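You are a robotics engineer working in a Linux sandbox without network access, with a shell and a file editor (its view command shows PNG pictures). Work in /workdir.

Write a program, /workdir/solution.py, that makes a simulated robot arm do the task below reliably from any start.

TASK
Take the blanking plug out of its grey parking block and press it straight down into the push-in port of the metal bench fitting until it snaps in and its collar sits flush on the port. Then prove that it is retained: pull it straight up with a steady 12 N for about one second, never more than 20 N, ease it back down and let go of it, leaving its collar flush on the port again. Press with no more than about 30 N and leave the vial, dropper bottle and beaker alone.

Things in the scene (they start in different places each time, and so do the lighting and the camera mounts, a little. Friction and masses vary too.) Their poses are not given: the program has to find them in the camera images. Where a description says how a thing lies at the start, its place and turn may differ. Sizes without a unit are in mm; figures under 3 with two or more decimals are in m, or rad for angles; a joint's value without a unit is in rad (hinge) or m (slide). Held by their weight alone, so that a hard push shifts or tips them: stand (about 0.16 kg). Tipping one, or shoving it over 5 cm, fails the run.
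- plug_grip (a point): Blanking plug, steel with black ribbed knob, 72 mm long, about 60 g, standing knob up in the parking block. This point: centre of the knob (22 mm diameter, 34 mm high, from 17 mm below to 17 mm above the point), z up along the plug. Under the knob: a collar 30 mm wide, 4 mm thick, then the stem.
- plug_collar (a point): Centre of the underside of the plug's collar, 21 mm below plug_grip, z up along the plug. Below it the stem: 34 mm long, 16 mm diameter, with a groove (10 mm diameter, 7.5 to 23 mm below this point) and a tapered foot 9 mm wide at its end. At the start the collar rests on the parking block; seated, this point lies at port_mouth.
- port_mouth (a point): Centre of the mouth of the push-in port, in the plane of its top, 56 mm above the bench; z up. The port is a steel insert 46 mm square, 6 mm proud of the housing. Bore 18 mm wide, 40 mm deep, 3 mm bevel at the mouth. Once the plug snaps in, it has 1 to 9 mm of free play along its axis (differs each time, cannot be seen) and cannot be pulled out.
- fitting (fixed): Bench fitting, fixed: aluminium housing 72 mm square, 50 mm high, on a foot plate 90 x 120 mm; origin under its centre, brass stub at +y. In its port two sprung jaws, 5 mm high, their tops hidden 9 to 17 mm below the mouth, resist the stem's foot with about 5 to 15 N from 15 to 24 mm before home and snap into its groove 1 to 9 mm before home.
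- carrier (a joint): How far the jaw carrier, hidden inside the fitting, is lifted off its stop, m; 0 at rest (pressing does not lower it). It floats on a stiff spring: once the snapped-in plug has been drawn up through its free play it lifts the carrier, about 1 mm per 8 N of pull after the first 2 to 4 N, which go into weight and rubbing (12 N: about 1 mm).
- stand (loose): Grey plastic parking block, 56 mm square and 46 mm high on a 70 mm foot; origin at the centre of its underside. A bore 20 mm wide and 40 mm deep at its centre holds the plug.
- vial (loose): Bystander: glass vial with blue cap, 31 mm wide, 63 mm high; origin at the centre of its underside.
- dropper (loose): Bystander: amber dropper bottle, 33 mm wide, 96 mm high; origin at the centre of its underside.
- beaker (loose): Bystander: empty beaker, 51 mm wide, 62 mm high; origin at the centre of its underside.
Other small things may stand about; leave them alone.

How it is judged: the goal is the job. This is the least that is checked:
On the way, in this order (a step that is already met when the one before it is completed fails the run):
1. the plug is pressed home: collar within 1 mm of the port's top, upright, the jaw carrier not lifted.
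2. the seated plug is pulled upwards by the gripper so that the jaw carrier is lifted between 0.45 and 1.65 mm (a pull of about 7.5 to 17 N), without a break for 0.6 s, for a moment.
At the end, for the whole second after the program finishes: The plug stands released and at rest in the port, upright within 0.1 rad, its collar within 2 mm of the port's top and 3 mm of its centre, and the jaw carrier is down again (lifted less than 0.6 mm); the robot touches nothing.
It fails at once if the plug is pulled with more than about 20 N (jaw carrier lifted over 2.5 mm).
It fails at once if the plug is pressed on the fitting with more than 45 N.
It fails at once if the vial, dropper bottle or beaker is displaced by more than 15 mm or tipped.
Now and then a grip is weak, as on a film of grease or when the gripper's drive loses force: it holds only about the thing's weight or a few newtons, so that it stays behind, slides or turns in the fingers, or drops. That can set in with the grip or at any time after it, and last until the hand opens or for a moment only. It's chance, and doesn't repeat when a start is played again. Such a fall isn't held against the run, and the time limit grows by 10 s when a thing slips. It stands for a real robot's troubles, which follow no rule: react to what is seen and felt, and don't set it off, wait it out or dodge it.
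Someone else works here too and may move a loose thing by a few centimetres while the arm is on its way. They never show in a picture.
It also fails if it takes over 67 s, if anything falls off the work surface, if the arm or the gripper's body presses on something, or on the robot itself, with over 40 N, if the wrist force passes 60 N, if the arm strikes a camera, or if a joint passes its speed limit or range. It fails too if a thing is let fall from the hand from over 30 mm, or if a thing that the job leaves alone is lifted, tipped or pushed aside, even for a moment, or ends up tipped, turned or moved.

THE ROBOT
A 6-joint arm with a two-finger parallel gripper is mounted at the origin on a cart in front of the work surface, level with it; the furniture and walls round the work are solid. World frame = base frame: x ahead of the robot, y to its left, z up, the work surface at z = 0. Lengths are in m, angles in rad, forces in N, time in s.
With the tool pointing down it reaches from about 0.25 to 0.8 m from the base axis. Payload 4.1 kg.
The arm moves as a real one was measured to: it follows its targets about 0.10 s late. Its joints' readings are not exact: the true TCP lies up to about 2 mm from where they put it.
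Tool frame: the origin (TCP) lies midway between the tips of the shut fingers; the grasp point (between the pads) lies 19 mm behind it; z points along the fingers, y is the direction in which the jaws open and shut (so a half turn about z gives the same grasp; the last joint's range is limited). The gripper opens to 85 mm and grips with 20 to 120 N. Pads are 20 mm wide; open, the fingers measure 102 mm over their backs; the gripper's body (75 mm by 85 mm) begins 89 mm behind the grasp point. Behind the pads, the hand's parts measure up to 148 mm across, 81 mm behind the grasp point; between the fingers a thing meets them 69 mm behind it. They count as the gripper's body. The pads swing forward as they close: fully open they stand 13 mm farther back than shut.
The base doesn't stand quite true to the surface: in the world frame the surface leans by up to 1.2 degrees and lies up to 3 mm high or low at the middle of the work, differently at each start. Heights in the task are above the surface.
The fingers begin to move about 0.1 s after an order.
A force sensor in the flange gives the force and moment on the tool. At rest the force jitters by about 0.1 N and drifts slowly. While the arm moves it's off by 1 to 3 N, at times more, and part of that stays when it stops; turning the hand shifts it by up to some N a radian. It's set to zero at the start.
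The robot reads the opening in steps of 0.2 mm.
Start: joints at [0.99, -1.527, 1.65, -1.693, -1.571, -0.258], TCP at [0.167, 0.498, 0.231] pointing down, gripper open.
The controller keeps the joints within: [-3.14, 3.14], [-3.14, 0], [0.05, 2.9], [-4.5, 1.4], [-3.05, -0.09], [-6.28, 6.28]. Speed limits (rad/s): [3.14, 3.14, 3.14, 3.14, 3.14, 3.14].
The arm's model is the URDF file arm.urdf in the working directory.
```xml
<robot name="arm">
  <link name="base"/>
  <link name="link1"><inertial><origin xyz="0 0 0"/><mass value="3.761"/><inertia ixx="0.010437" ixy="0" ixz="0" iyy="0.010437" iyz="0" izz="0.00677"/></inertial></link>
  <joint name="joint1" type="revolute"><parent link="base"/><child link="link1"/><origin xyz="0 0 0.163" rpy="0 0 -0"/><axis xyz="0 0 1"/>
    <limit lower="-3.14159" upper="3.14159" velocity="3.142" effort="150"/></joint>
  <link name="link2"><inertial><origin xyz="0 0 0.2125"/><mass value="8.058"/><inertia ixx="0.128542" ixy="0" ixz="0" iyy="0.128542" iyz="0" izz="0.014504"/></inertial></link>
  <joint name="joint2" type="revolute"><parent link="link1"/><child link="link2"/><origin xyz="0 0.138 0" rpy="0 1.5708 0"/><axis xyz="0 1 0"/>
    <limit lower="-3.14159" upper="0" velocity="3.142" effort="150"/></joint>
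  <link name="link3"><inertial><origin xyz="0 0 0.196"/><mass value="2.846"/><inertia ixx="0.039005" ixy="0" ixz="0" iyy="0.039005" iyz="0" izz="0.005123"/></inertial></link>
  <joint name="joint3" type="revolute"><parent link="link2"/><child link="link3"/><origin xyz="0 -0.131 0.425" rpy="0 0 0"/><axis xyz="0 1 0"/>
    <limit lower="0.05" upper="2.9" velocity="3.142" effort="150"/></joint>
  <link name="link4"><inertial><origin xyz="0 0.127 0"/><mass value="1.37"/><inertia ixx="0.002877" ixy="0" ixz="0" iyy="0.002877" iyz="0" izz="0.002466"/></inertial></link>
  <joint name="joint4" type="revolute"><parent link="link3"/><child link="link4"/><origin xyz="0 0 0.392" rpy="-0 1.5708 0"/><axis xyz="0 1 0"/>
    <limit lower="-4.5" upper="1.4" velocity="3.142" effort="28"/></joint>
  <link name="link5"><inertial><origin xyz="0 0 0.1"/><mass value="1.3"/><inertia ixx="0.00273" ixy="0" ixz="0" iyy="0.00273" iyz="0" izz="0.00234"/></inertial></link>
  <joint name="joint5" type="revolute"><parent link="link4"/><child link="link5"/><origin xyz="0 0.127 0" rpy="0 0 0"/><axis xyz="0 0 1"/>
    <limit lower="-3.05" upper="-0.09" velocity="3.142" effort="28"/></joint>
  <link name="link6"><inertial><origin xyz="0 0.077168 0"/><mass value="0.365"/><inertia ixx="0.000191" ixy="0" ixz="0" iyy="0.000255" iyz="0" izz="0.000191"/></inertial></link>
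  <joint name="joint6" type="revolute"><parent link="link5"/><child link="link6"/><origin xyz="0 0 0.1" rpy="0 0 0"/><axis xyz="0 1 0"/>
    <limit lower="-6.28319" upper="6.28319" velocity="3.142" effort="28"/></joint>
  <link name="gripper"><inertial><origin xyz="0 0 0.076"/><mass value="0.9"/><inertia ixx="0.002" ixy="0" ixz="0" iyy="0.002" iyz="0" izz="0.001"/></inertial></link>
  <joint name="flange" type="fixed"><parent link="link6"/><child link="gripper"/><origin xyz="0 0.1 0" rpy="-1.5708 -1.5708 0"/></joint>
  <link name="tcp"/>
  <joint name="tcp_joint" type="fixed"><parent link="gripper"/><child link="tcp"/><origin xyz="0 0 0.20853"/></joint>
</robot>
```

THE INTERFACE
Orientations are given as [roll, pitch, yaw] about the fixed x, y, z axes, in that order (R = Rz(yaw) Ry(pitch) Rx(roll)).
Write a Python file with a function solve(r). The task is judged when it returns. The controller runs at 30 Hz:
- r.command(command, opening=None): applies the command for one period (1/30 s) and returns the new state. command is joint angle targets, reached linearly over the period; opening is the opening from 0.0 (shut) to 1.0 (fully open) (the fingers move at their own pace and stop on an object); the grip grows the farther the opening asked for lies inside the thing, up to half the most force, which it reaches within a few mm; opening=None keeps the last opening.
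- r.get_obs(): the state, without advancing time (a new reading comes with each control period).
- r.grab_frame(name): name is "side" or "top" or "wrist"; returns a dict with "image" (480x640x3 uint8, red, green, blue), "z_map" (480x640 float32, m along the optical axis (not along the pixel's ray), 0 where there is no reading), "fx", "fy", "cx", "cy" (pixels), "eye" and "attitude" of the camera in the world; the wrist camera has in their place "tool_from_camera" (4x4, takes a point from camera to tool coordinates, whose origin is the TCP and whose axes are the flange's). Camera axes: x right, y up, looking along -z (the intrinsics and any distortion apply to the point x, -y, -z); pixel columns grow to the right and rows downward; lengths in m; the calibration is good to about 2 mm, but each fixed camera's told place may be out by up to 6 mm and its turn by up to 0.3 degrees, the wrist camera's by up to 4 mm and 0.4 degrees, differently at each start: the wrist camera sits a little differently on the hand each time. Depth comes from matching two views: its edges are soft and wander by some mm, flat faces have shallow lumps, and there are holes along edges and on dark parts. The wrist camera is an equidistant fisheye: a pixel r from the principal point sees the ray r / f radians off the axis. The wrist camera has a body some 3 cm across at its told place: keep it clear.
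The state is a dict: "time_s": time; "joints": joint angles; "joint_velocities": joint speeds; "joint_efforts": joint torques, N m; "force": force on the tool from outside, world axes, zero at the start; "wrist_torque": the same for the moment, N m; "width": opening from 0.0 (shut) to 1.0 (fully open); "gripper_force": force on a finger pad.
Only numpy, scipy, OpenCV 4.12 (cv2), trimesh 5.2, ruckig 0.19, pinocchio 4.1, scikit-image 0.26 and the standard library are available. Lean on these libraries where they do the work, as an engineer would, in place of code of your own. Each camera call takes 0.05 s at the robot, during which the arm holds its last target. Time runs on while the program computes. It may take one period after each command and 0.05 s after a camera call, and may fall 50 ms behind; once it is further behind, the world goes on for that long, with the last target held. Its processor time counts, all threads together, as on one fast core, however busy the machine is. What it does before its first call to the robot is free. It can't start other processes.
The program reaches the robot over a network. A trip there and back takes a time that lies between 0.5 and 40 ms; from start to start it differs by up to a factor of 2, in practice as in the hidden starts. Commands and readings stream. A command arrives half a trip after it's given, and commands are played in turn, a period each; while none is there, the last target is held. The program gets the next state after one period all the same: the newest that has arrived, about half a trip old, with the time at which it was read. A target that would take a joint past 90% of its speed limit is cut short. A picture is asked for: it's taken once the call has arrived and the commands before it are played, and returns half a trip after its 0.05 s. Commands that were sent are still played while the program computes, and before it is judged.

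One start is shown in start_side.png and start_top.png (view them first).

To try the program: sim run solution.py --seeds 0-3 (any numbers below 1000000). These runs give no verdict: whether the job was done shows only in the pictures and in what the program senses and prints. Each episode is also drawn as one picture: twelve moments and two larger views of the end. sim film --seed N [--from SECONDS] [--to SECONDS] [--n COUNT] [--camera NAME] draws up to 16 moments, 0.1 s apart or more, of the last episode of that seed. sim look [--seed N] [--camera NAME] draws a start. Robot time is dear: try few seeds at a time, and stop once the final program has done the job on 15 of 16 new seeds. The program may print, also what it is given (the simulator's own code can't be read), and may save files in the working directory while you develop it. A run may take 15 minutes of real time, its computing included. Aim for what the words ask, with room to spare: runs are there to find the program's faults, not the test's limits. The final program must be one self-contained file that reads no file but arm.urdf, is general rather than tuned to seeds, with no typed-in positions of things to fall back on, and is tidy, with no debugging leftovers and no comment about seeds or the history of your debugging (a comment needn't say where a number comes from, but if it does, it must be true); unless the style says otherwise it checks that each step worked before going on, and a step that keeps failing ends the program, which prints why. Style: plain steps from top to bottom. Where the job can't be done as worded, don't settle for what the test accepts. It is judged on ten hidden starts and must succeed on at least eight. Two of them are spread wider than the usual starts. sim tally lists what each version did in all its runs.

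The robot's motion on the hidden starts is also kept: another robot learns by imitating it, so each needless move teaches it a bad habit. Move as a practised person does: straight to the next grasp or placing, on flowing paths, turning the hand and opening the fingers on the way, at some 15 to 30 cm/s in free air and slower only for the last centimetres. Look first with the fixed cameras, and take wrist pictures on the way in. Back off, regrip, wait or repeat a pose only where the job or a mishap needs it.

View /workdir/start_side.png

View /workdir/start_top.png

```bash
cd /workdir; ls -la; sim --help; sim run --help; sim look --help; nproc; python3 -V
```

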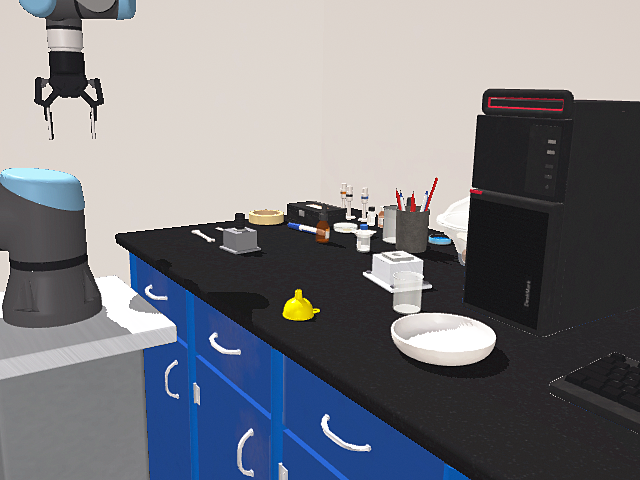

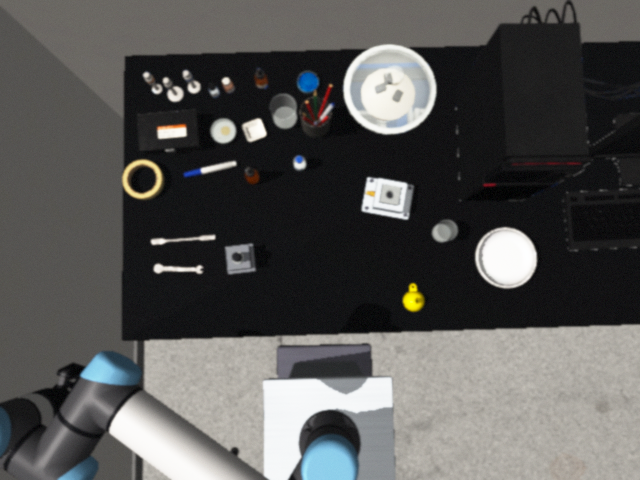

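```text
total 852
drwxr-xr-x  3 agent agent   4096 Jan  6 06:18 .
drwxr-xr-x 23 root  root    4096 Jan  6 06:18 ..
-rw-r--r--  1 agent agent   2854 Jan  1  1970 arm.urdf
drwxr-xr-x  2 agent agent   4096 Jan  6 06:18 pics
-rw-r--r--  1 agent agent 387201 Jan  1  1970 start_side.png
-rw-r--r--  1 agent agent 465776 Jan  1  1970 start_top.png
usage: sim [-h] {run,look,film,tally} ...

positional arguments:
  {run,look,film,tally}

options:
  -h, --help            show this help message and exit
usage: sim run [-h] [--seeds SEEDS] [--film] program

positional arguments:
  program

options:
  -h, --help     show this help message and exit
  --seeds SEEDS
  --film
usage: sim look [-h] [--seed SEED] [--camera CAMERA]

options:
  -h, --help       show this help message and exit
  --seed SEED
  --camera CAMERA
4
Python 3.13.15
```

```bash
cd /workdir; mkdir -p dev; cat > dev/cap.py <<'E'
import numpy as np, pickle, time, os
def solve(r):
    o=r.get_obs(); print(o)
    d={n:r.grab_frame(n) for n in ("top","side","wrist")}
    d['top2']=r.grab_frame('top')
    d['obs']=o
    for n in ("top","side","wrist"):
        print(n,{k:v for k,v in d[n].items() if k not in('image','z_map')})
    i=0
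    while os.path.exists(f'/workdir/dev/cap{i}.pkl'): i+=1
    pickle.dump(d,open(f'/workdir/dev/cap{i}.pkl','wb')); print(i)
E
sim run dev/cap.py --seeds 0-5; ls dev pics
```

```text
seed 0: ran (1.55 s)
  peaks (forces smoothed over 0.04 s; joint_speed as a share of its limit): {'wrist_N': 0.03, 'joint_speed': 0.0}
  printed:
    {'time_s': 0.0, 'joints': array([ 0.98988 , -1.527108,  1.649652, -1.693188, -1.5708  , -0.258168]), 'joint_velocities': array([ 8.05902574e-04, -4.64832354e-04, -1.64698640e-03, -2.56198110e-04,
           -1.57383930e-03, -6.92297554e-05]), 'joint_efforts': array([-1.66654112e-02, -2.52716451e+01, -2.29142880e+01, -2.50288232e+00,
           -1.44579411e-02,  3.01902819e-03]), 'force': array([0., 0., 0.]), 'wrist_torque': array([-6.07989976e-05, -8.55461320e-04,  5.17477449e-04]), 'gripper_force': 0.0, 'width': 0.9994730679156908}
    top {'fx': 540.1897136996115, 'fy': 540.1897136996115, 'cx': 318.1099299001134, 'cy': 235.44977321566935, 'eye': array([0.37234311, 0.00860611, 1.37871813]), 'attitude': array([ 0.11589701,  0.00919087, -1.56814433])}
    side {'fx': 631.5246514613386, 'fy': 631.5246514613386, 'cx': 320.4557033219614, 'cy': 239.44942829610437, 'eye': array([-0.20008667, -1.07471574,  0.36411837]), 'attitude': array([ 1.3478459 ,  0.02955707, -0.59258396])}
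    wrist {'fx': 371.64829954431775, 'fy': 371.64829954431775, 'cx': 327.0620344300832, 'cy': 240.04440588526427, 'tool_from_camera': array([[-4.34067296e-04,  9.68603390e-01,  2.48610710e-01,
             7.37379682e-02],
           [ 9.99999378e-01,  1.64964942e-04,  1.10325667e-03,
            -1.28151354e-02],
           [ 1.02760610e-03,  2.48611035e-01, -9.68602859e-01,
            -1.88089892e-01],
           [ 0.00000000e+00,  0.00000000e+00,  0.00000000e+00,
             1.00000000e+00]])}
    2
seed 1: ran (1.54 s)
  peaks (forces smoothed over 0.04 s; joint_speed as a share of its limit): {'wrist_N': 0.02, 'joint_speed': 0.0}
  printed:
    {'time_s': 0.0, 'joints': array([ 0.989904, -1.527084,  1.649604, -1.693224, -1.570788, -0.258084]), 'joint_velocities': array([-0.00020605,  0.00033337, -0.00131522,  0.00044566,  0.00069381,
            0.00137315]), 'joint_efforts': array([-4.97290379e-01, -2.44992673e+01, -2.29902575e+01, -2.53414701e+00,
           -1.75537962e-02,  7.02420504e-03]), 'force': array([0., 0., 0.]), 'wrist_torque': array([0.00991528, 0.00660981, 0.00373619]), 'gripper_force': 0.0, 'width': 0.9994730679156908}
    top {'fx': 540.1897136996115, 'fy': 540.1897136996115, 'cx': 318.1099299001134, 'cy': 235.44977321566935, 'eye': array([0.39436952, 0.0147656 , 1.37342154]), 'attitude': array([ 0.07516987, -0.00630657, -1.58994456])}
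    side {'fx': 631.5246514613386, 'fy': 631.5246514613386, 'cx': 320.4557033219614, 'cy': 239.44942829610437, 'eye': array([-0.17595362, -1.06516439,  0.40892001]), 'attitude': array([ 1.29539898,  0.02354639, -0.5846718 ])}
    wrist {'fx': 371.64829954431775, 'fy': 371.64829954431775, 'cx': 327.0620344300832, 'cy': 240.04440588526427, 'tool_from_camera': array([[-4.34067296e-04,  9.68603390e-01,  2.48610710e-01,
             7.37381475e-02],
           [ 9.99999378e-01,  1.64964942e-04,  1.10325667e-03,
            -1.28168904e-02],
           [ 1.02760610e-03,  2.48611035e-01, -9.68602859e-01,
            -1.88087960e-01],
           [ 0.00000000e+00,  0.00000000e+00,  0.00000000e+00,
             1.00000000e+00]])}
    1
seed 2: ran (1.54 s)
  peaks (forces smoothed over 0.04 s; joint_speed as a share of its limit): {'wrist_N': 0.02, 'joint_speed': 0.0}
  printed:
    {'time_s': 0.0, 'joints': array([ 0.98994 , -1.527084,  1.649628, -1.693188, -1.570824, -0.25806 ]), 'joint_velocities': array([-0.00033372, -0.00072177,  0.00123759,  0.00029444,  0.00058108,
           -0.00107985]), 'joint_efforts': array([ 9.83545125e-02, -2.54675556e+01, -2.28953958e+01, -2.49550814e+00,
           -1.08945416e-02, -5.50882128e-03]), 'force': array([0., 0., 0.]), 'wrist_torque': array([-0.00015221,  0.00144047,  0.00108625]), 'gripper_force': 0.0, 'width': 0.9994730679156908}
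    top {'fx': 540.1897136996115, 'fy': 540.1897136996115, 'cx': 318.1099299001134, 'cy': 235.44977321566935, 'eye': array([ 0.35298849, -0.01368399,  1.39897709]), 'attitude': array([ 0.11575148,  0.02007475, -1.60005365])}
    side {'fx': 631.5246514613386, 'fy': 631.5246514613386, 'cx': 320.4557033219614, 'cy': 239.44942829610437, 'eye': array([-0.17889524, -1.07596155,  0.37346468]), 'attitude': array([ 1.35410761,  0.02387066, -0.57535498])}
    wrist {'fx': 371.64829954431775, 'fy': 371.64829954431775, 'cx': 327.0620344300832, 'cy': 240.04440588526427, 'tool_from_camera': array([[-4.34067296e-04,  9.68603390e-01,  2.48610710e-01,
             7.37394177e-02],
           [ 9.99999378e-01,  1.64964942e-04,  1.10325667e-03,
            -1.28163949e-02],
           [ 1.02760610e-03,  2.48611035e-01, -9.68602859e-01,
            -1.88086949e-01],
           [ 0.00000000e+00,  0.00000000e+00,  0.00000000e+00,
             1.00000000e+00]])}
    3
seed 3: ran (1.55 s)
  peaks (forces smoothed over 0.04 s; joint_speed as a share of its limit): {'wrist_N': 0.04, 'joint_speed': 0.0}
  printed:
    {'time_s': 0.0, 'joints': array([ 0.989916, -1.527096,  1.649592, -1.6932  , -1.570752, -0.258096]), 'joint_velocities': array([-5.33803912e-04,  8.64447367e-04,  8.11096252e-04, -1.88477662e-04,
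           -1.11533736e-05, -8.60004345e-04]), 'joint_efforts': array([ 5.78821882e-01, -2.55641615e+01, -2.28852057e+01, -2.48329627e+00,
            2.32910525e-02, -1.12517755e-03]), 'force': array([0., 0., 0.]), 'wrist_torque': array([-0.00780575,  0.0012226 ,  0.00595052]), 'gripper_force': 0.0, 'width': 0.9994730679156908}
    top {'fx': 540.1897136996115, 'fy': 540.1897136996115, 'cx': 318.1099299001134, 'cy': 235.44977321566935, 'eye': array([ 0.34551749, -0.00270625,  1.38971713]), 'attitude': array([ 0.11891571,  0.00980648, -1.58312724])}
    side {'fx': 631.5246514613386, 'fy': 631.5246514613386, 'cx': 320.4557033219614, 'cy': 239.44942829610437, 'eye': array([-0.20805967, -1.07528002,  0.36532287]), 'attitude': array([ 1.33643506, -0.04345287, -0.57757946])}
    wrist {'fx': 371.64829954431775, 'fy': 371.64829954431775, 'cx': 327.0620344300832, 'cy': 240.04440588526427, 'tool_from_camera': array([[-4.34067296e-04,  9.68603390e-01,  2.48610710e-01,
             7.37389523e-02],
           [ 9.99999378e-01,  1.64964942e-04,  1.10325667e-03,
            -1.28153214e-02],
           [ 1.02760610e-03,  2.48611035e-01, -9.68602859e-01,
            -1.88088546e-01],
           [ 0.00000000e+00,  0.00000000e+00,  0.00000000e+00,
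             1.00000000e+00]])}
    0
seed 4: ran (1.56 s)
  peaks (forces smoothed over 0.04 s; joint_speed as a share of its limit): {'wrist_N': 0.02, 'joint_speed': 0.0}
  printed:
    {'time_s': 0.0, 'joints': array([ 0.989916, -1.527084,  1.649616, -1.693176, -1.570788, -0.258108]), 'joint_velocities': array([-7.14822192e-05,  3.01005913e-04, -5.45367321e-04, -8.24551802e-04,
           -1.15297644e-03,  6.58901649e-04]), 'joint_efforts': array([-3.56202928e-01, -2.45389687e+01, -2.29947991e+01, -2.53140409e+00,
           -2.29829070e-02, -4.11793920e-03]), 'force': array([0., 0., 0.]), 'wrist_torque': array([ 0.00138468, -0.00258981,  0.01211905]), 'gripper_force': 0.0, 'width': 0.9994730679156908}
    top {'fx': 540.1897136996115, 'fy': 540.1897136996115, 'cx': 318.1099299001134, 'cy': 235.44977321566935, 'eye': array([0.38992605, 0.0163028 , 1.37249567]), 'attitude': array([ 0.1067832 , -0.00892743, -1.6035101 ])}
    side {'fx': 631.5246514613386, 'fy': 631.5246514613386, 'cx': 320.4557033219614, 'cy': 239.44942829610437, 'eye': array([-0.18883853, -1.06290463,  0.41199017]), 'attitude': array([ 1.31939062, -0.01289028, -0.59153306])}
    wrist {'fx': 371.64829954431775, 'fy': 371.64829954431775, 'cx': 327.0620344300832, 'cy': 240.04440588526427, 'tool_from_camera': array([[-4.34067296e-04,  9.68603390e-01,  2.48610710e-01,
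             7.37375134e-02],
           [ 9.99999378e-01,  1.64964942e-04,  1.10325667e-03,
            -1.28179026e-02],
           [ 1.02760610e-03,  2.48611035e-01, -9.68602859e-01,
            -1.88087722e-01],
           [ 0.00000000e+00,  0.00000000e+00,  0.00000000e+00,
             1.00000000e+00]])}
    5
seed 5: ran (1.55 s)
  peaks (forces smoothed over 0.04 s; joint_speed as a share of its limit): {'wrist_N': 0.03, 'joint_speed': 0.0}
  printed:
    {'time_s': 0.0, 'joints': array([ 0.989916, -1.52712 ,  1.649604, -1.693248, -1.570776, -0.258144]), 'joint_velocities': array([-1.61267474e-04,  1.47513800e-03, -1.00984030e-03, -1.16094618e-03,
            1.54781870e-04, -5.69144113e-05]), 'joint_efforts': array([-1.71929165e-02, -2.55124211e+01, -2.29007066e+01, -2.48801116e+00,
           -2.83174721e-02,  3.50685097e-03]), 'force': array([0., 0., 0.]), 'wrist_torque': array([-0.01166326, -0.0041021 , -0.00099504]), 'gripper_force': 0.0, 'width': 0.9994730679156908}
    top {'fx': 540.1897136996115, 'fy': 540.1897136996115, 'cx': 318.1099299001134, 'cy': 235.44977321566935, 'eye': array([ 0.34877279, -0.01236434,  1.39709602]), 'attitude': array([ 0.12335969,  0.01551256, -1.59059085])}
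    side {'fx': 631.5246514613386, 'fy': 631.5246514613386, 'cx': 320.4557033219614, 'cy': 239.44942829610437, 'eye': array([-0.17153881, -1.08219714,  0.36300585]), 'attitude': array([ 1.34753758,  0.03049474, -0.5563402 ])}
    wrist {'fx': 371.64829954431775, 'fy': 371.64829954431775, 'cx': 327.0620344300832, 'cy': 240.04440588526427, 'tool_from_camera': array([[-4.34067296e-04,  9.68603390e-01,  2.48610710e-01,
             7.37394767e-02],
           [ 9.99999378e-01,  1.64964942e-04,  1.10325667e-03,
            -1.28151461e-02],
           [ 1.02760610e-03,  2.48611035e-01, -9.68602859e-01,
            -1.88088101e-01],
           [ 0.00000000e+00,  0.00000000e+00,  0.00000000e+00,
             1.00000000e+00]])}
    4
6 run
dev:
cap.py
cap0.pkl
cap1.pkl
cap2.pkl
cap3.pkl
cap4.pkl
cap5.pkl

pics:
```

```bash
cd /workdir; cat > dev/v.py <<'E'
import pickle,numpy as np,cv2
from scipy.spatial.transform import Rotation as Ro
def cloud(f):
    v,u=np.mgrid[:480,:640]; z=f['z_map']
    P=np.stack([(u-f['cx'])/f['fx']*z,-(v-f['cy'])/f['fy']*z,-z],-1)
    return P@Ro.from_euler('xyz',f['attitude']).as_matrix().T+f['eye']
rows=[];hs=[]
for i in range(6):
    d=pickle.load(open(f'dev/cap{i}.pkl','rb'));f=d['top']
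    P=cloud(f);h=np.clip((P[...,2]+.02)/.12*255,0,255).astype('u1');h=cv2.applyColorMap(h,cv2.COLORMAP_TURBO);h[f['z_map']==0]=0
    rows.append(f['image'][...,::-1]);hs.append(h)
cv2.imwrite('dev/a.png',np.vstack([np.hstack(rows[:3]),np.hstack(rows[3:])]))
cv2.imwrite('dev/b.png',np.vstack([np.hstack(hs[:3]),np.hstack(hs[3:])]))
d=pickle.load(open(f'dev/cap2.pkl','rb'))
o=[]
for n in('side','wrist'):
    f=d[n];h=cv2.applyColorMap(np.clip(f['z_map']/(2.5 if n=='side' else 1)*255,0,255).astype('u1'),cv2.COLORMAP_TURBO);h[f['z_map']==0]=0
    o.append(np.hstack([f['image'][...,::-1],h]))
cv2.imwrite('dev/c.png',np.vstack(o))
E
python3 dev/v.py
```

View /workdir/dev/a.png

View /workdir/dev/b.png

View /workdir/dev/c.png

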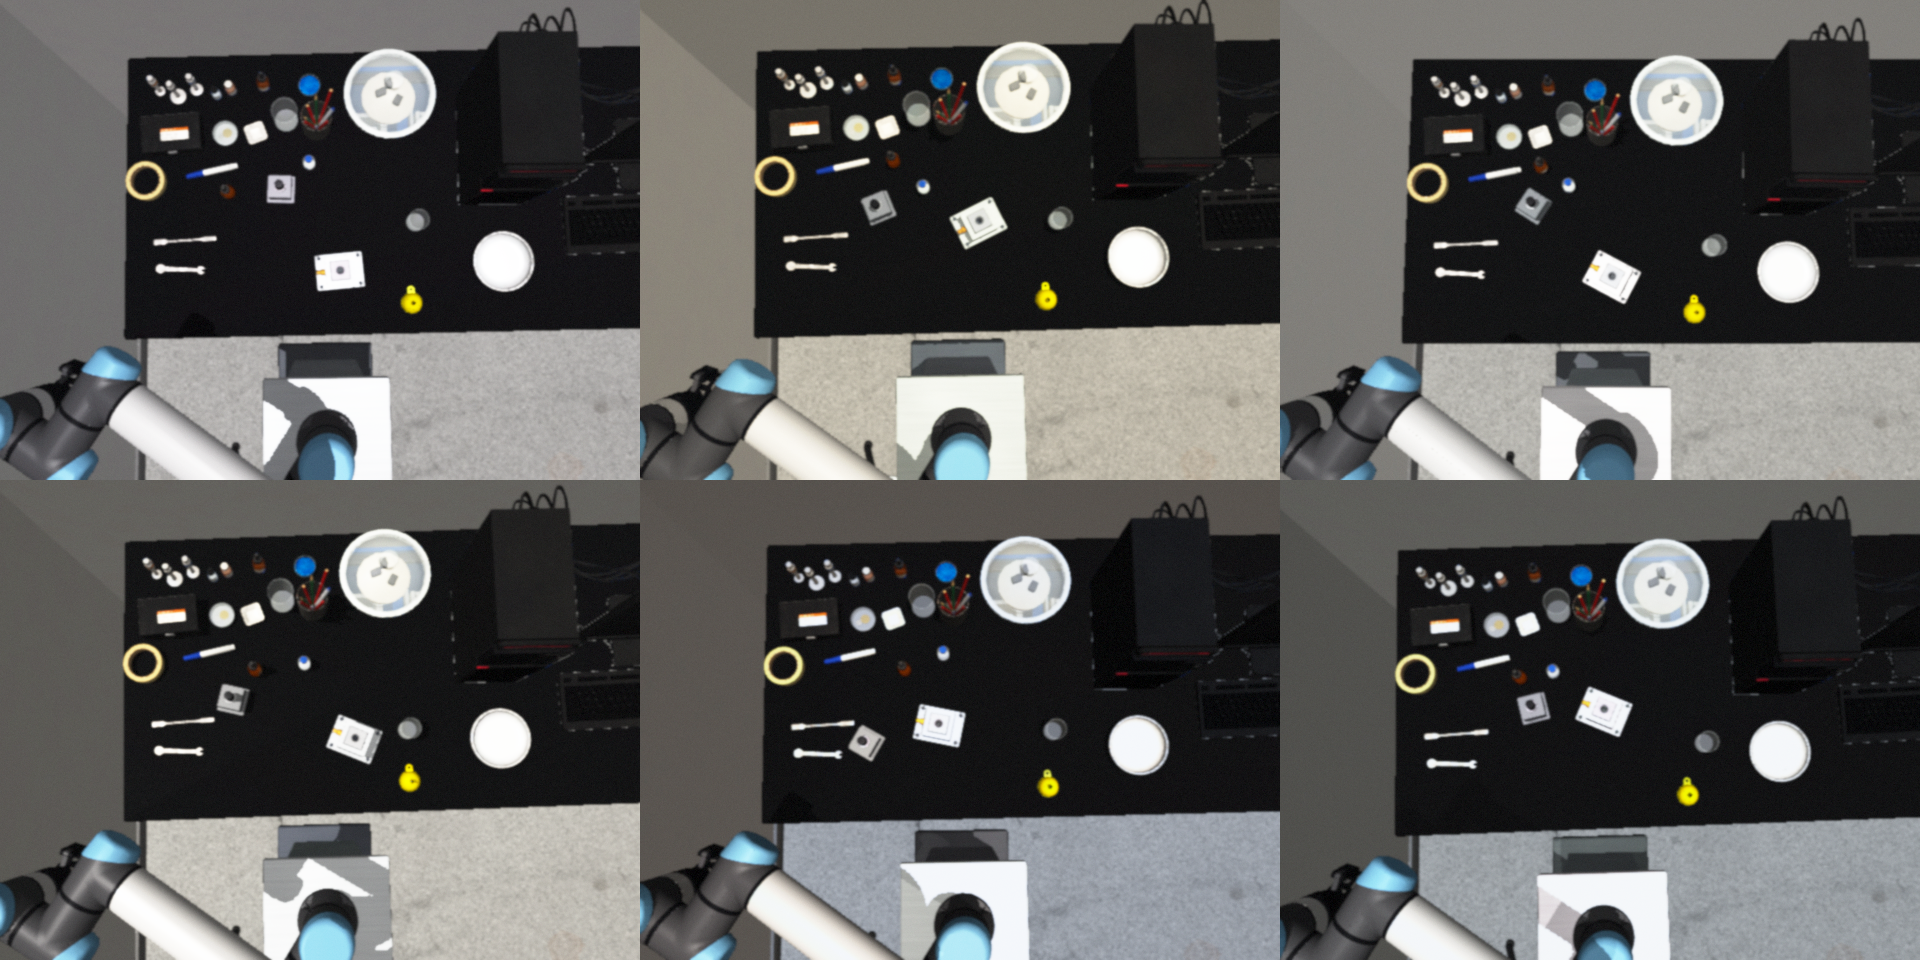

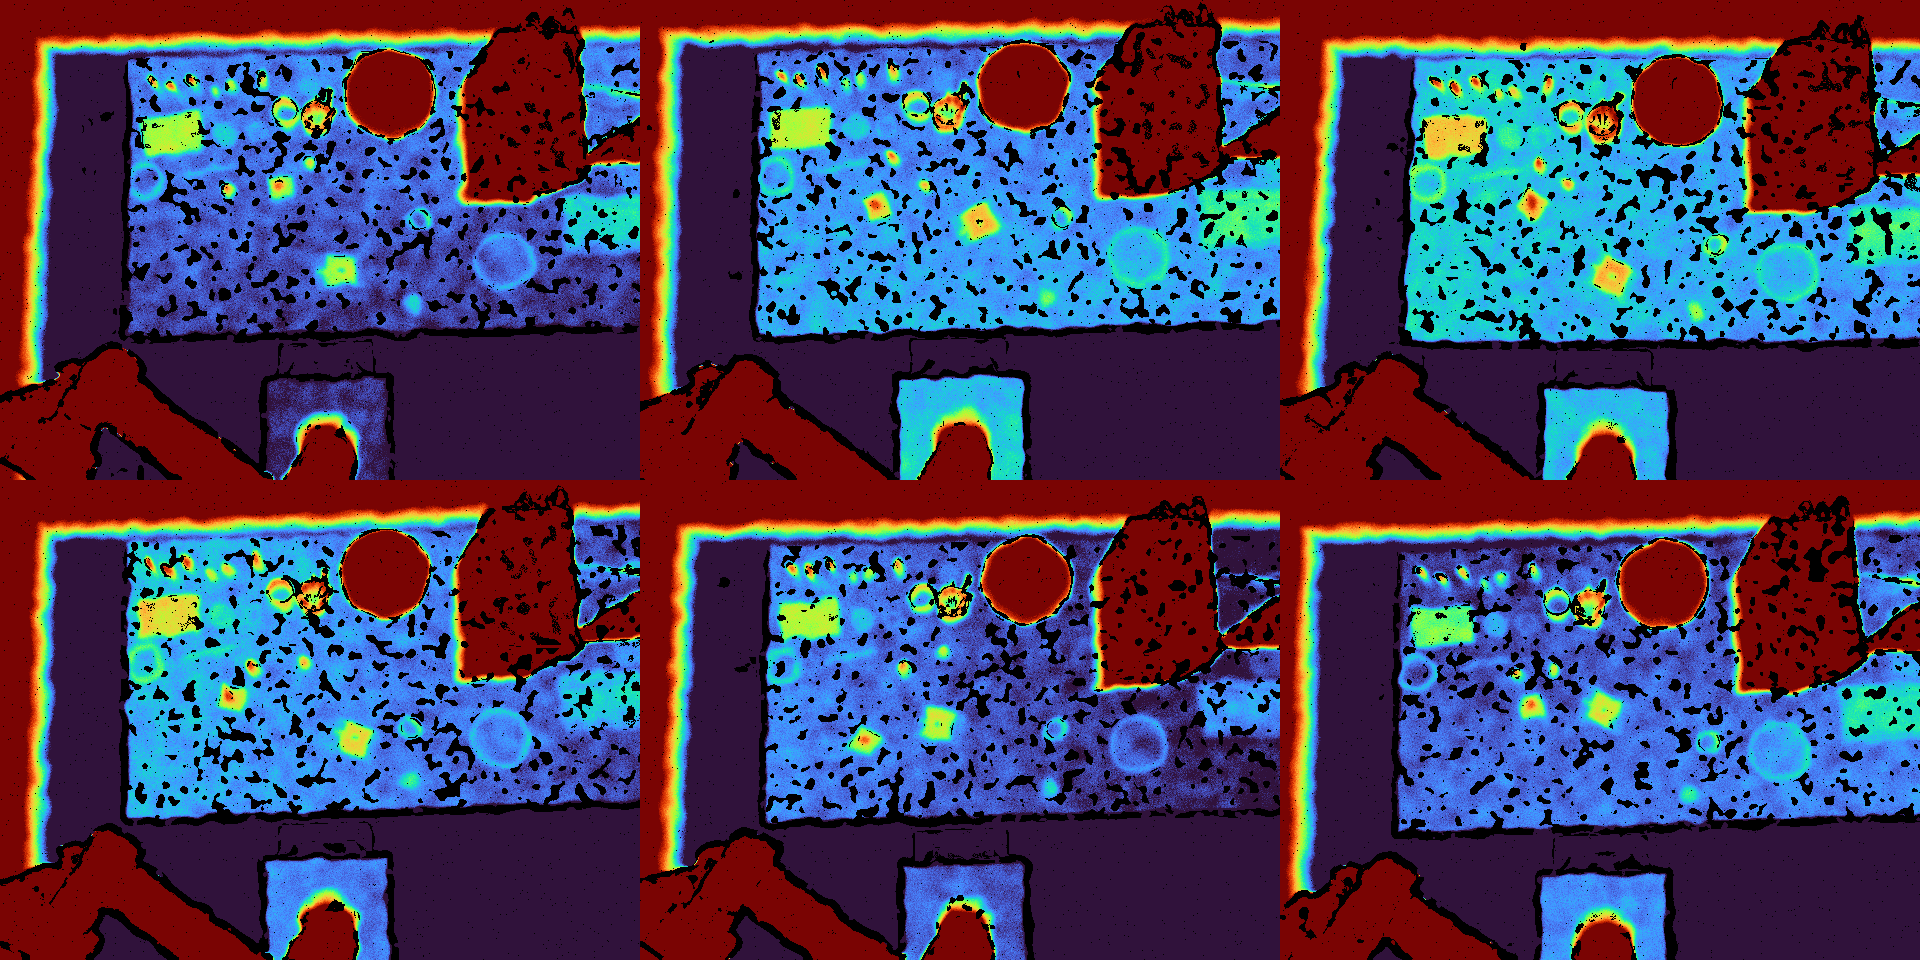

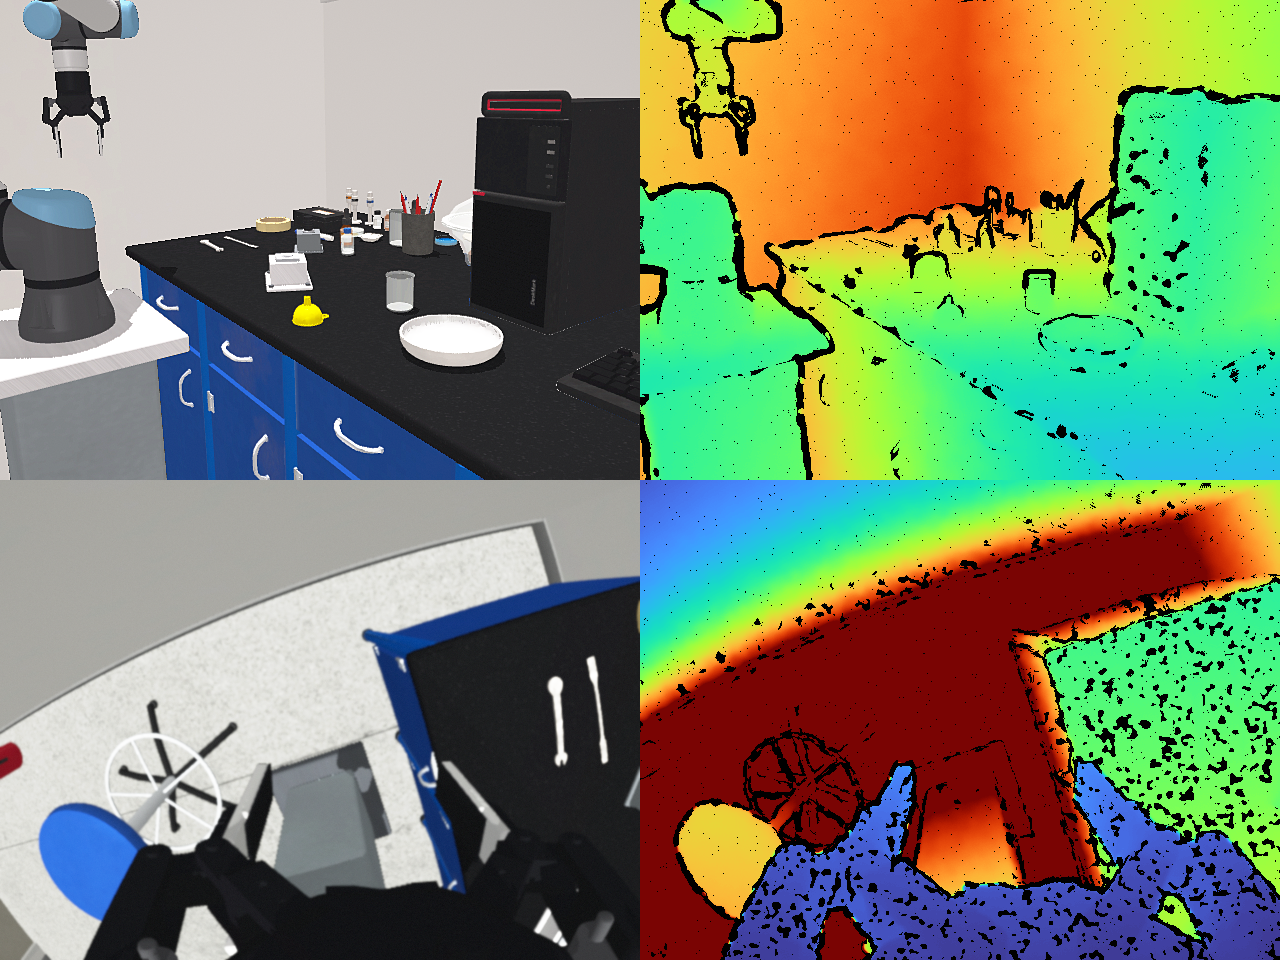

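```bash
cd /workdir; cat > dev/top.py <<'E'
import pickle,numpy as np,cv2,time
from scipy.spatial.transform import Rotation as Ro
from scipy import ndimage as ni
def cloud(f):
    v,u=np.mgrid[:480,:640]; z=f['z_map']
    P=np.stack([(u-f['cx'])/f['fx']*z,-(v-f['cy'])/f['fy']*z,-z],-1)
    return P@Ro.from_euler('xyz',f['attitude']).as_matrix().T+f['eye']
out=[]
for i in range(6):
    d=pickle.load(open(f'dev/cap{i}.pkl','rb'));f=d['top']
    P=cloud(f);ok=(f['z_map']>0)&(P[...,0]>.27)&(P[...,0]<.8)&(abs(P[...,1])<.5)&(abs(P[...,2])<.04)
    Q=P[ok][::7];A=np.c_[Q[:,:2]-[.5,0],np.ones(len(Q))];k=np.ones(len(Q),bool)
    for t in(.015,.008,.005,.005):
        c=np.linalg.lstsq(A[k],Q[k,2],rcond=None)[0];k=abs(A@c-Q[:,2])<t
    print(i,c,np.std((A@c-Q[:,2])[k]))
    f2=d['side'];P2=cloud(f2);ok=(f2['z_map']>0)&(P2[...,0]>.3)&(P2[...,0]<.8)&(abs(P2[...,1])<.5)&(abs(P2[...,2])<.04)
    Q=P2[ok][::3];A=np.c_[Q[:,:2]-[.5,0],np.ones(len(Q))];k=np.ones(len(Q),bool)
    for t in(.015,.008,.005,.003):
        c2=np.linalg.lstsq(A[k],Q[k,2],rcond=None)[0];k=abs(A@c2-Q[:,2])<t
    print('  side',c2)
    H=P[...,2]-(P[...,0]-.5)*c[0]-P[...,1]*c[1]-c[2]
    h=cv2.applyColorMap(np.clip(H/.1*255,0,255).astype('u1'),cv2.COLORMAP_TURBO);h[f['z_map']==0]=0
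    s=np.s_[140:300,200:440]
    out.append(cv2.resize(np.hstack([f['image'][...,::-1][s],h[s]]),None,fx=2,fy=2,interpolation=0))
cv2.imwrite('dev/a.png',np.hstack([np.vstack(out[:3]),np.vstack(out[3:])]))
import pinocchio as pin
m=pin.buildModelFromUrdf('arm.urdf');D=m.createData();pin.framesForwardKinematics(m,D,d['obs']['joints']);print(D.oMf[m.getFrameId('tcp')])
print(np.abs(d['top']['z_map']-d['top2']['z_map'])[200:300,200:400].mean())
E
python3 dev/top.py
```

View /workdir/dev/a.png

```text
0 [ 0.02089427  0.00136602 -0.00812695] 0.002601000511030494
  side [ 0.03043618 -0.00357006 -0.00728063]
1 [-0.01427461  0.00163606  0.00498085] 0.002575543254658847
  side [-0.01182944 -0.00554398 -0.00345372]
2 [0.00039797 0.0099458  0.01013232] 0.0026314583449362538
  side [-0.00049985  0.00880566 -0.00239159]
3 [0.00581473 0.01518916 0.00260629] 0.0026048470888199947
  side [0.00980417 0.0162588  0.00376866]
4 [ 0.00071357  0.01749114 -0.00701373] 0.002602308559123428
  side [0.00683085 0.01824058 0.00479465]
5 [-0.01446509 -0.0040875  -0.00458895] 0.0025952845351658394
  side [-0.00786987 -0.00449128  0.00122564]
  R =
    0.317193     0.948361 -9.10998e-05
    0.948361    -0.317193 -0.000130079
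-0.000152258 -4.51352e-05           -1
  p =  0.16652 0.497866 0.231134

0.33362457
```

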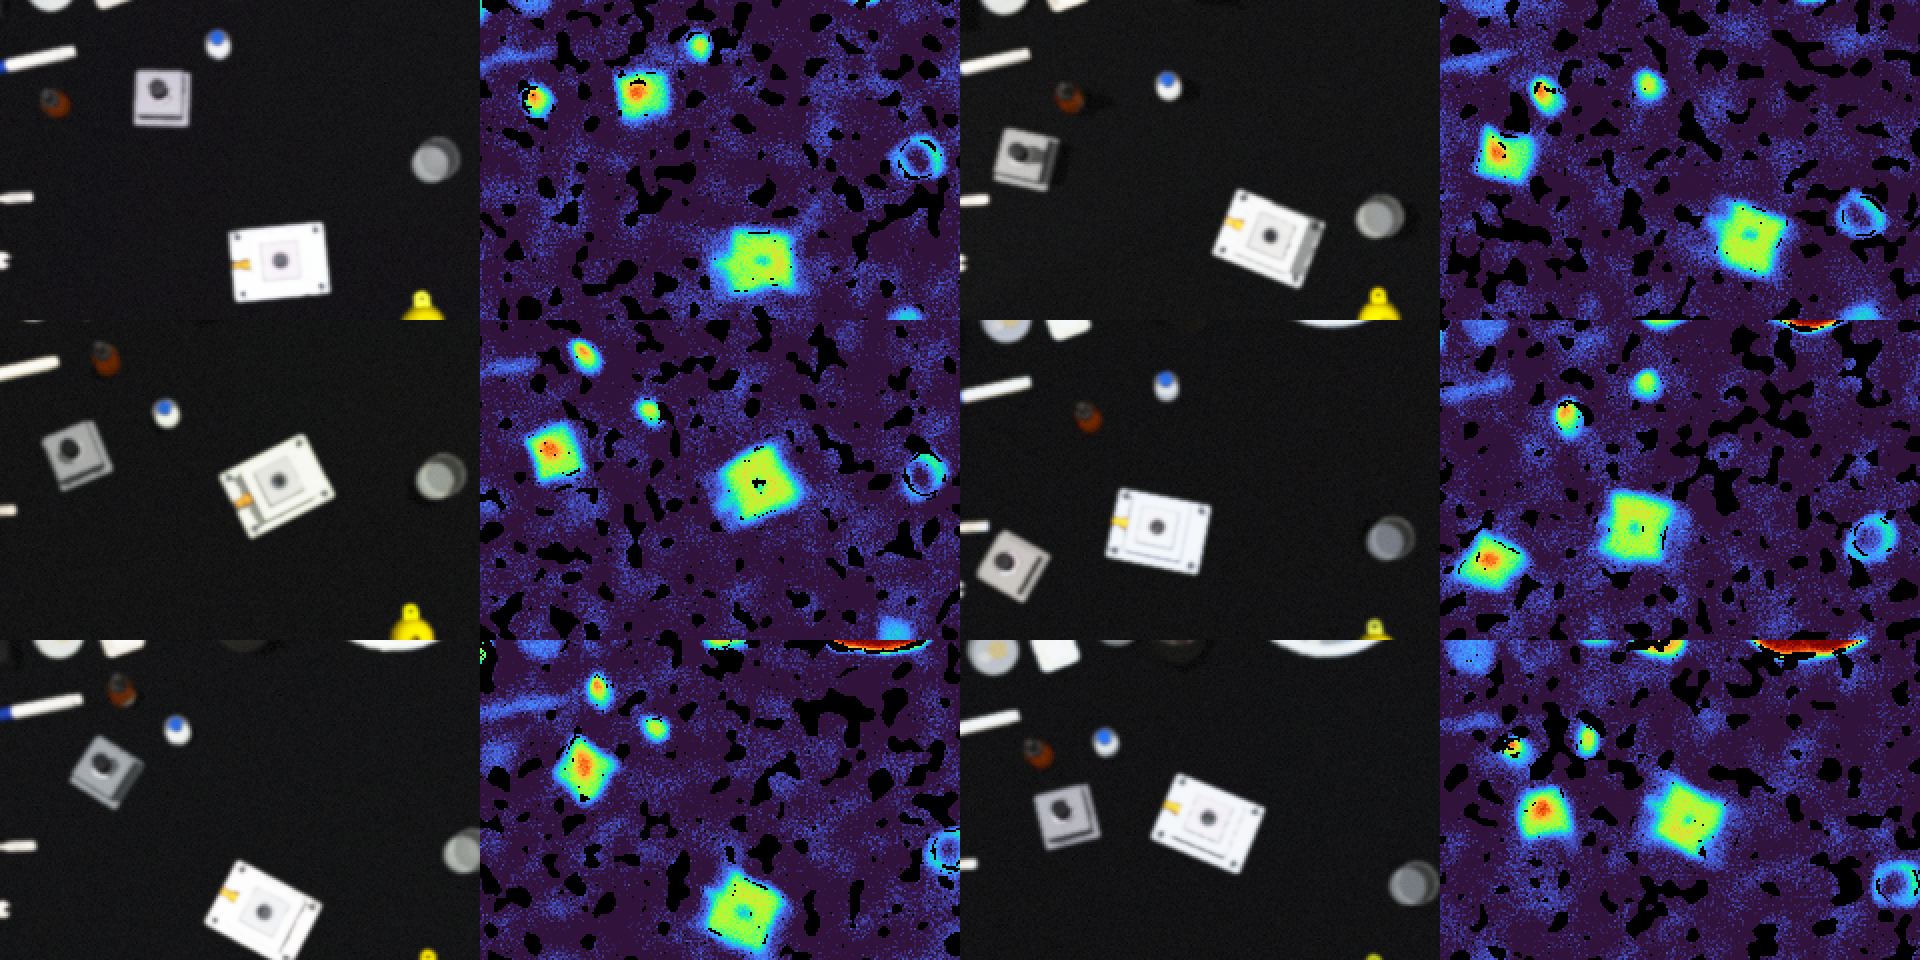

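```bash
cd /workdir; cat > dev/lib0.py <<'E'
import numpy as np, cv2, pickle, os, time
import pinocchio as pin
from scipy.spatial.transform import Rotation as Ro
M=pin.buildModelFromUrdf('/workdir/arm.urdf');D=M.createData();F=M.getFrameId('tcp')
def fk(q):
    pin.framesForwardKinematics(M,D,np.array(q));return D.oMf[F].homogeneous.copy()
def ik(p,R,q):
    q=np.array(q)
    for _ in range(20):
        T=fk(q);e=np.r_[p-T[:3,3],pin.log3(R@T[:3,:3].T)]
        if np.abs(e).max()<1e-7:break
        q=q+np.linalg.solve(pin.computeFrameJacobian(M,D,q,F,pin.LOCAL_WORLD_ALIGNED),e)
    return q
def coarse(f):
    v,u=np.mgrid[:480,:640]; z=f['z_map'];R=Ro.from_euler('xyz',f['attitude']).as_matrix()
    P=np.stack([(u-f['cx'])/f['fx']*z,-(v-f['cy'])/f['fy']*z,-z],-1)@R.T+f['eye']
    ok=(z>0)&(P[...,0]>.27)&(P[...,0]<.8)&(abs(P[...,1])<.5)&(abs(P[...,2])<.04)
    Q=P[ok][::7];A=np.c_[Q[:,:2],np.ones(len(Q))];k=np.ones(len(Q),bool)
    for t in(.015,.008,.005,.005):
        c=np.linalg.lstsq(A[k],Q[k,2],rcond=None)[0];k=abs(A@c-Q[:,2])<t
    H=(P[...,2]-P[...,0]*c[0]-P[...,1]*c[1]-c[2]).astype('f4')
    s=.003;X,Y=np.meshgrid(np.arange(.2,.85,s),np.arange(-.55,.55,s),indexing='ij')
    C=(np.stack([X,Y,X*0+.052],-1)-f['eye'])@R
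    U=(f['cx']+f['fx']*C[...,0]/-C[...,2]).astype('f4');V=(f['cy']-f['fy']*C[...,1]/-C[...,2]).astype('f4')
    h=np.clip(cv2.remap(H,U,V,0),-.01,.12);w=cv2.remap((z>0).astype('f4'),U,V,0);g=cv2.remap(f['image'].min(2).astype('f4'),U,V,1)
    b=np.clip((g-35)/40,0,1)
    rr=np.hypot(*np.mgrid[-30:31,-30:31])*3
    def ssd(im,w,K,T):
        K=K.astype('f4');T=T.astype('f4');fl=lambda a,k:cv2.filter2D(a,-1,k)
        return (fl(w*im*im,K)-2*fl(w*im,K*T)+fl(w,K*T*T))/np.maximum(fl(w,K),1)
    out=[]
    for hp,R0,bi,bo in((([0,8,18,27,42],[.074,.07,.05,.04,.003]),46,(17,28),(52,60)),(([0,10,30,38,50,60],[.04,.052,.05,.04,.012,.005]),62,(14,42),(80,88))):
        K=(rr<R0)/np.maximum(rr,8)*30
        cost=ssd(h,w,K,np.interp(rr,*hp))/.01**2
        inn=(rr>bi[0])&(rr<bi[1]);o=(rr>bo[0])&(rr<bo[1])
        cost+=4*ssd(b,w*0+1,inn,rr*0+1)+2*ssd(b,w*0+1,o,rr*0)
        i=np.unravel_index(cost.argmin(),cost.shape);p=np.array([X[i],Y[i]])
        out.append((p,cost[i],cost[np.hypot(X-p[0],Y-p[1])>.04].min()))
    return c,out
E
cat > dev/t.py <<'E'
import sys;sys.path.insert(0,'dev')
from lib0 import *
for i in range(6):
    t=time.process_time();print(coarse(pickle.load(open(f'dev/cap{i}.pkl','rb'))['top'])[1],time.process_time()-t)
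E
python3 dev/t.py
cat dev/lib0.py > dev/ex.py; cat >> dev/ex.py <<'E'
def solve(r):
    o=r.get_obs();q=o['joints'];T=fk(q);R=T[:3,:3];p=T[:3,3].copy()
    top=r.grab_frame('top');side=r.grab_frame('side');c,((s,_,_),(f,_,_))=coarse(top)
    log=[];fr=[]
    def step(pp,op=None):
        nonlocal q,p
        p=np.array(pp);q=ik(p,R,q);o=r.command(q,op);log.append((p.copy(),fk(o['joints'])[:3,3],o));return o
    def mv(g,t,op=None,shots=()):
        a=p.copy();n=int(t*30)
        for i in range(1,n+1):
            u=i/n;step(a+(np.array(g)-a)*u**3*(10-15*u+6*u*u),op)
            if i in shots: shot('mov')
    def wait(n,op=None):
        for _ in range(n):step(p,op)
    def shot(n):
        t0=r.get_obs()['time_s'];im=r.grab_frame('wrist');fr.append((n,im,r.get_obs(),t0,len(log)))
    mv([*s,.2],2,.55);wait(10);shot('s200')
    mv([*s,.14],.7);wait(10);shot('s140')
    mv([*s,.10],.7);wait(10);shot('s100')
    mv([s[0]-.04,s[1]+.04,.14],.7);wait(10);shot('off')
    mv([s[0]+.04,s[1]-.04,.14],.8,shots=(12,));wait(10);shot('off2')
    mv([*f,.14],1.5);wait(10);shot('f140')
    mv([*f,.09],.8);wait(10);shot('f90')
    mv([*s,.14],1.5);wait(5)
    mv([*s,.05],1.2);wait(10);shot('s50')
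    wait(30,0.1);shot('grip')
    mv([*s,.15],1.2);wait(10);shot('lift')
    mv([*f,.15],1.5);wait(10);shot('h150')
    mv([*f,.11],.8);wait(10);shot('h110')
    mv([*f,.098],.5);wait(10);shot('h98')
    pickle.dump(dict(top=top,side=side,fr=fr,log=log,s=s,f=f,c=c),open(f'/workdir/dev/ex_{top["eye"][0]:.4f}.pkl','wb'));print(top['eye'][0])
E
sim run dev/ex.py --seeds 0-2; ls dev pics
```

```text
[(array([0.632, 0.104]), np.float32(0.6239302), np.float32(3.6637042)), (array([ 0.419, -0.043]), np.float32(0.64313227), np.float32(4.085435))] 1.0899695790000001
[(array([0.572, 0.203]), np.float32(0.6922072), np.float32(4.274353)), (array([ 0.527, -0.046]), np.float32(0.5113556), np.float32(4.1153355))] 1.067790494
[(array([0.605, 0.188]), np.float32(0.70616), np.float32(4.4619846)), (array([ 0.428, -0.01 ]), np.float32(0.59819084), np.float32(3.9744089))] 1.0328940549999999
[(array([0.563, 0.227]), np.float32(1.0554724), np.float32(4.0034847)), (array([ 0.449, -0.079]), np.float32(0.5734689), np.float32(3.6386528))] 1.047722964
[(array([0.458, 0.239]), np.float32(0.63888633), np.float32(3.9933844)), (array([0.497, 0.056]), np.float32(0.51143205), np.float32(3.526908))] 0.9728693780000004
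[(array([0.56 , 0.164]), np.float32(0.6070249), np.float32(3.8034253)), (array([ 0.545, -0.013]), np.float32(0.5644372), np.float32(4.2387056))] 0.9501166699999999
seed 0: ran (21.85 s, 0.45 s of it while the program computed)
  peaks (forces smoothed over 0.04 s; joint_speed as a share of its limit): {'wrist_N': 22.45, 'joint_speed': 0.29}
  printed:
    0.37234310652666947
seed 1: ran (21.81 s, 0.45 s of it while the program computed)
  peaks (forces smoothed over 0.04 s; joint_speed as a share of its limit): {'wrist_N': 7.21, 'joint_speed': 0.28}
  printed:
    0.3943695162724899
seed 2: ran (21.79 s, 0.41 s of it while the program computed)
  peaks (forces smoothed over 0.04 s; joint_speed as a share of its limit): {'wrist_N': 8.87, 'joint_speed': 0.27}
  printed:
    0.35298848761770724
seed 0 drawn, picture: /workdir/pics/film_9_0.png
seed 1 drawn, picture: /workdir/pics/film_9_1.png
seed 2 drawn, picture: /workdir/pics/film_9_2.png
3 run
dev:
a.png
b.png
c.png
cap.py
cap0.pkl
cap1.pkl
cap2.pkl
cap3.pkl
cap4.pkl
cap5.pkl
ex.py
ex_0.3530.pkl
ex_0.3723.pkl
ex_0.3944.pkl
lib0.py
t.py
top.py
v.py

pics:
film_9_0.png
film_9_1.png
film_9_2.png
```

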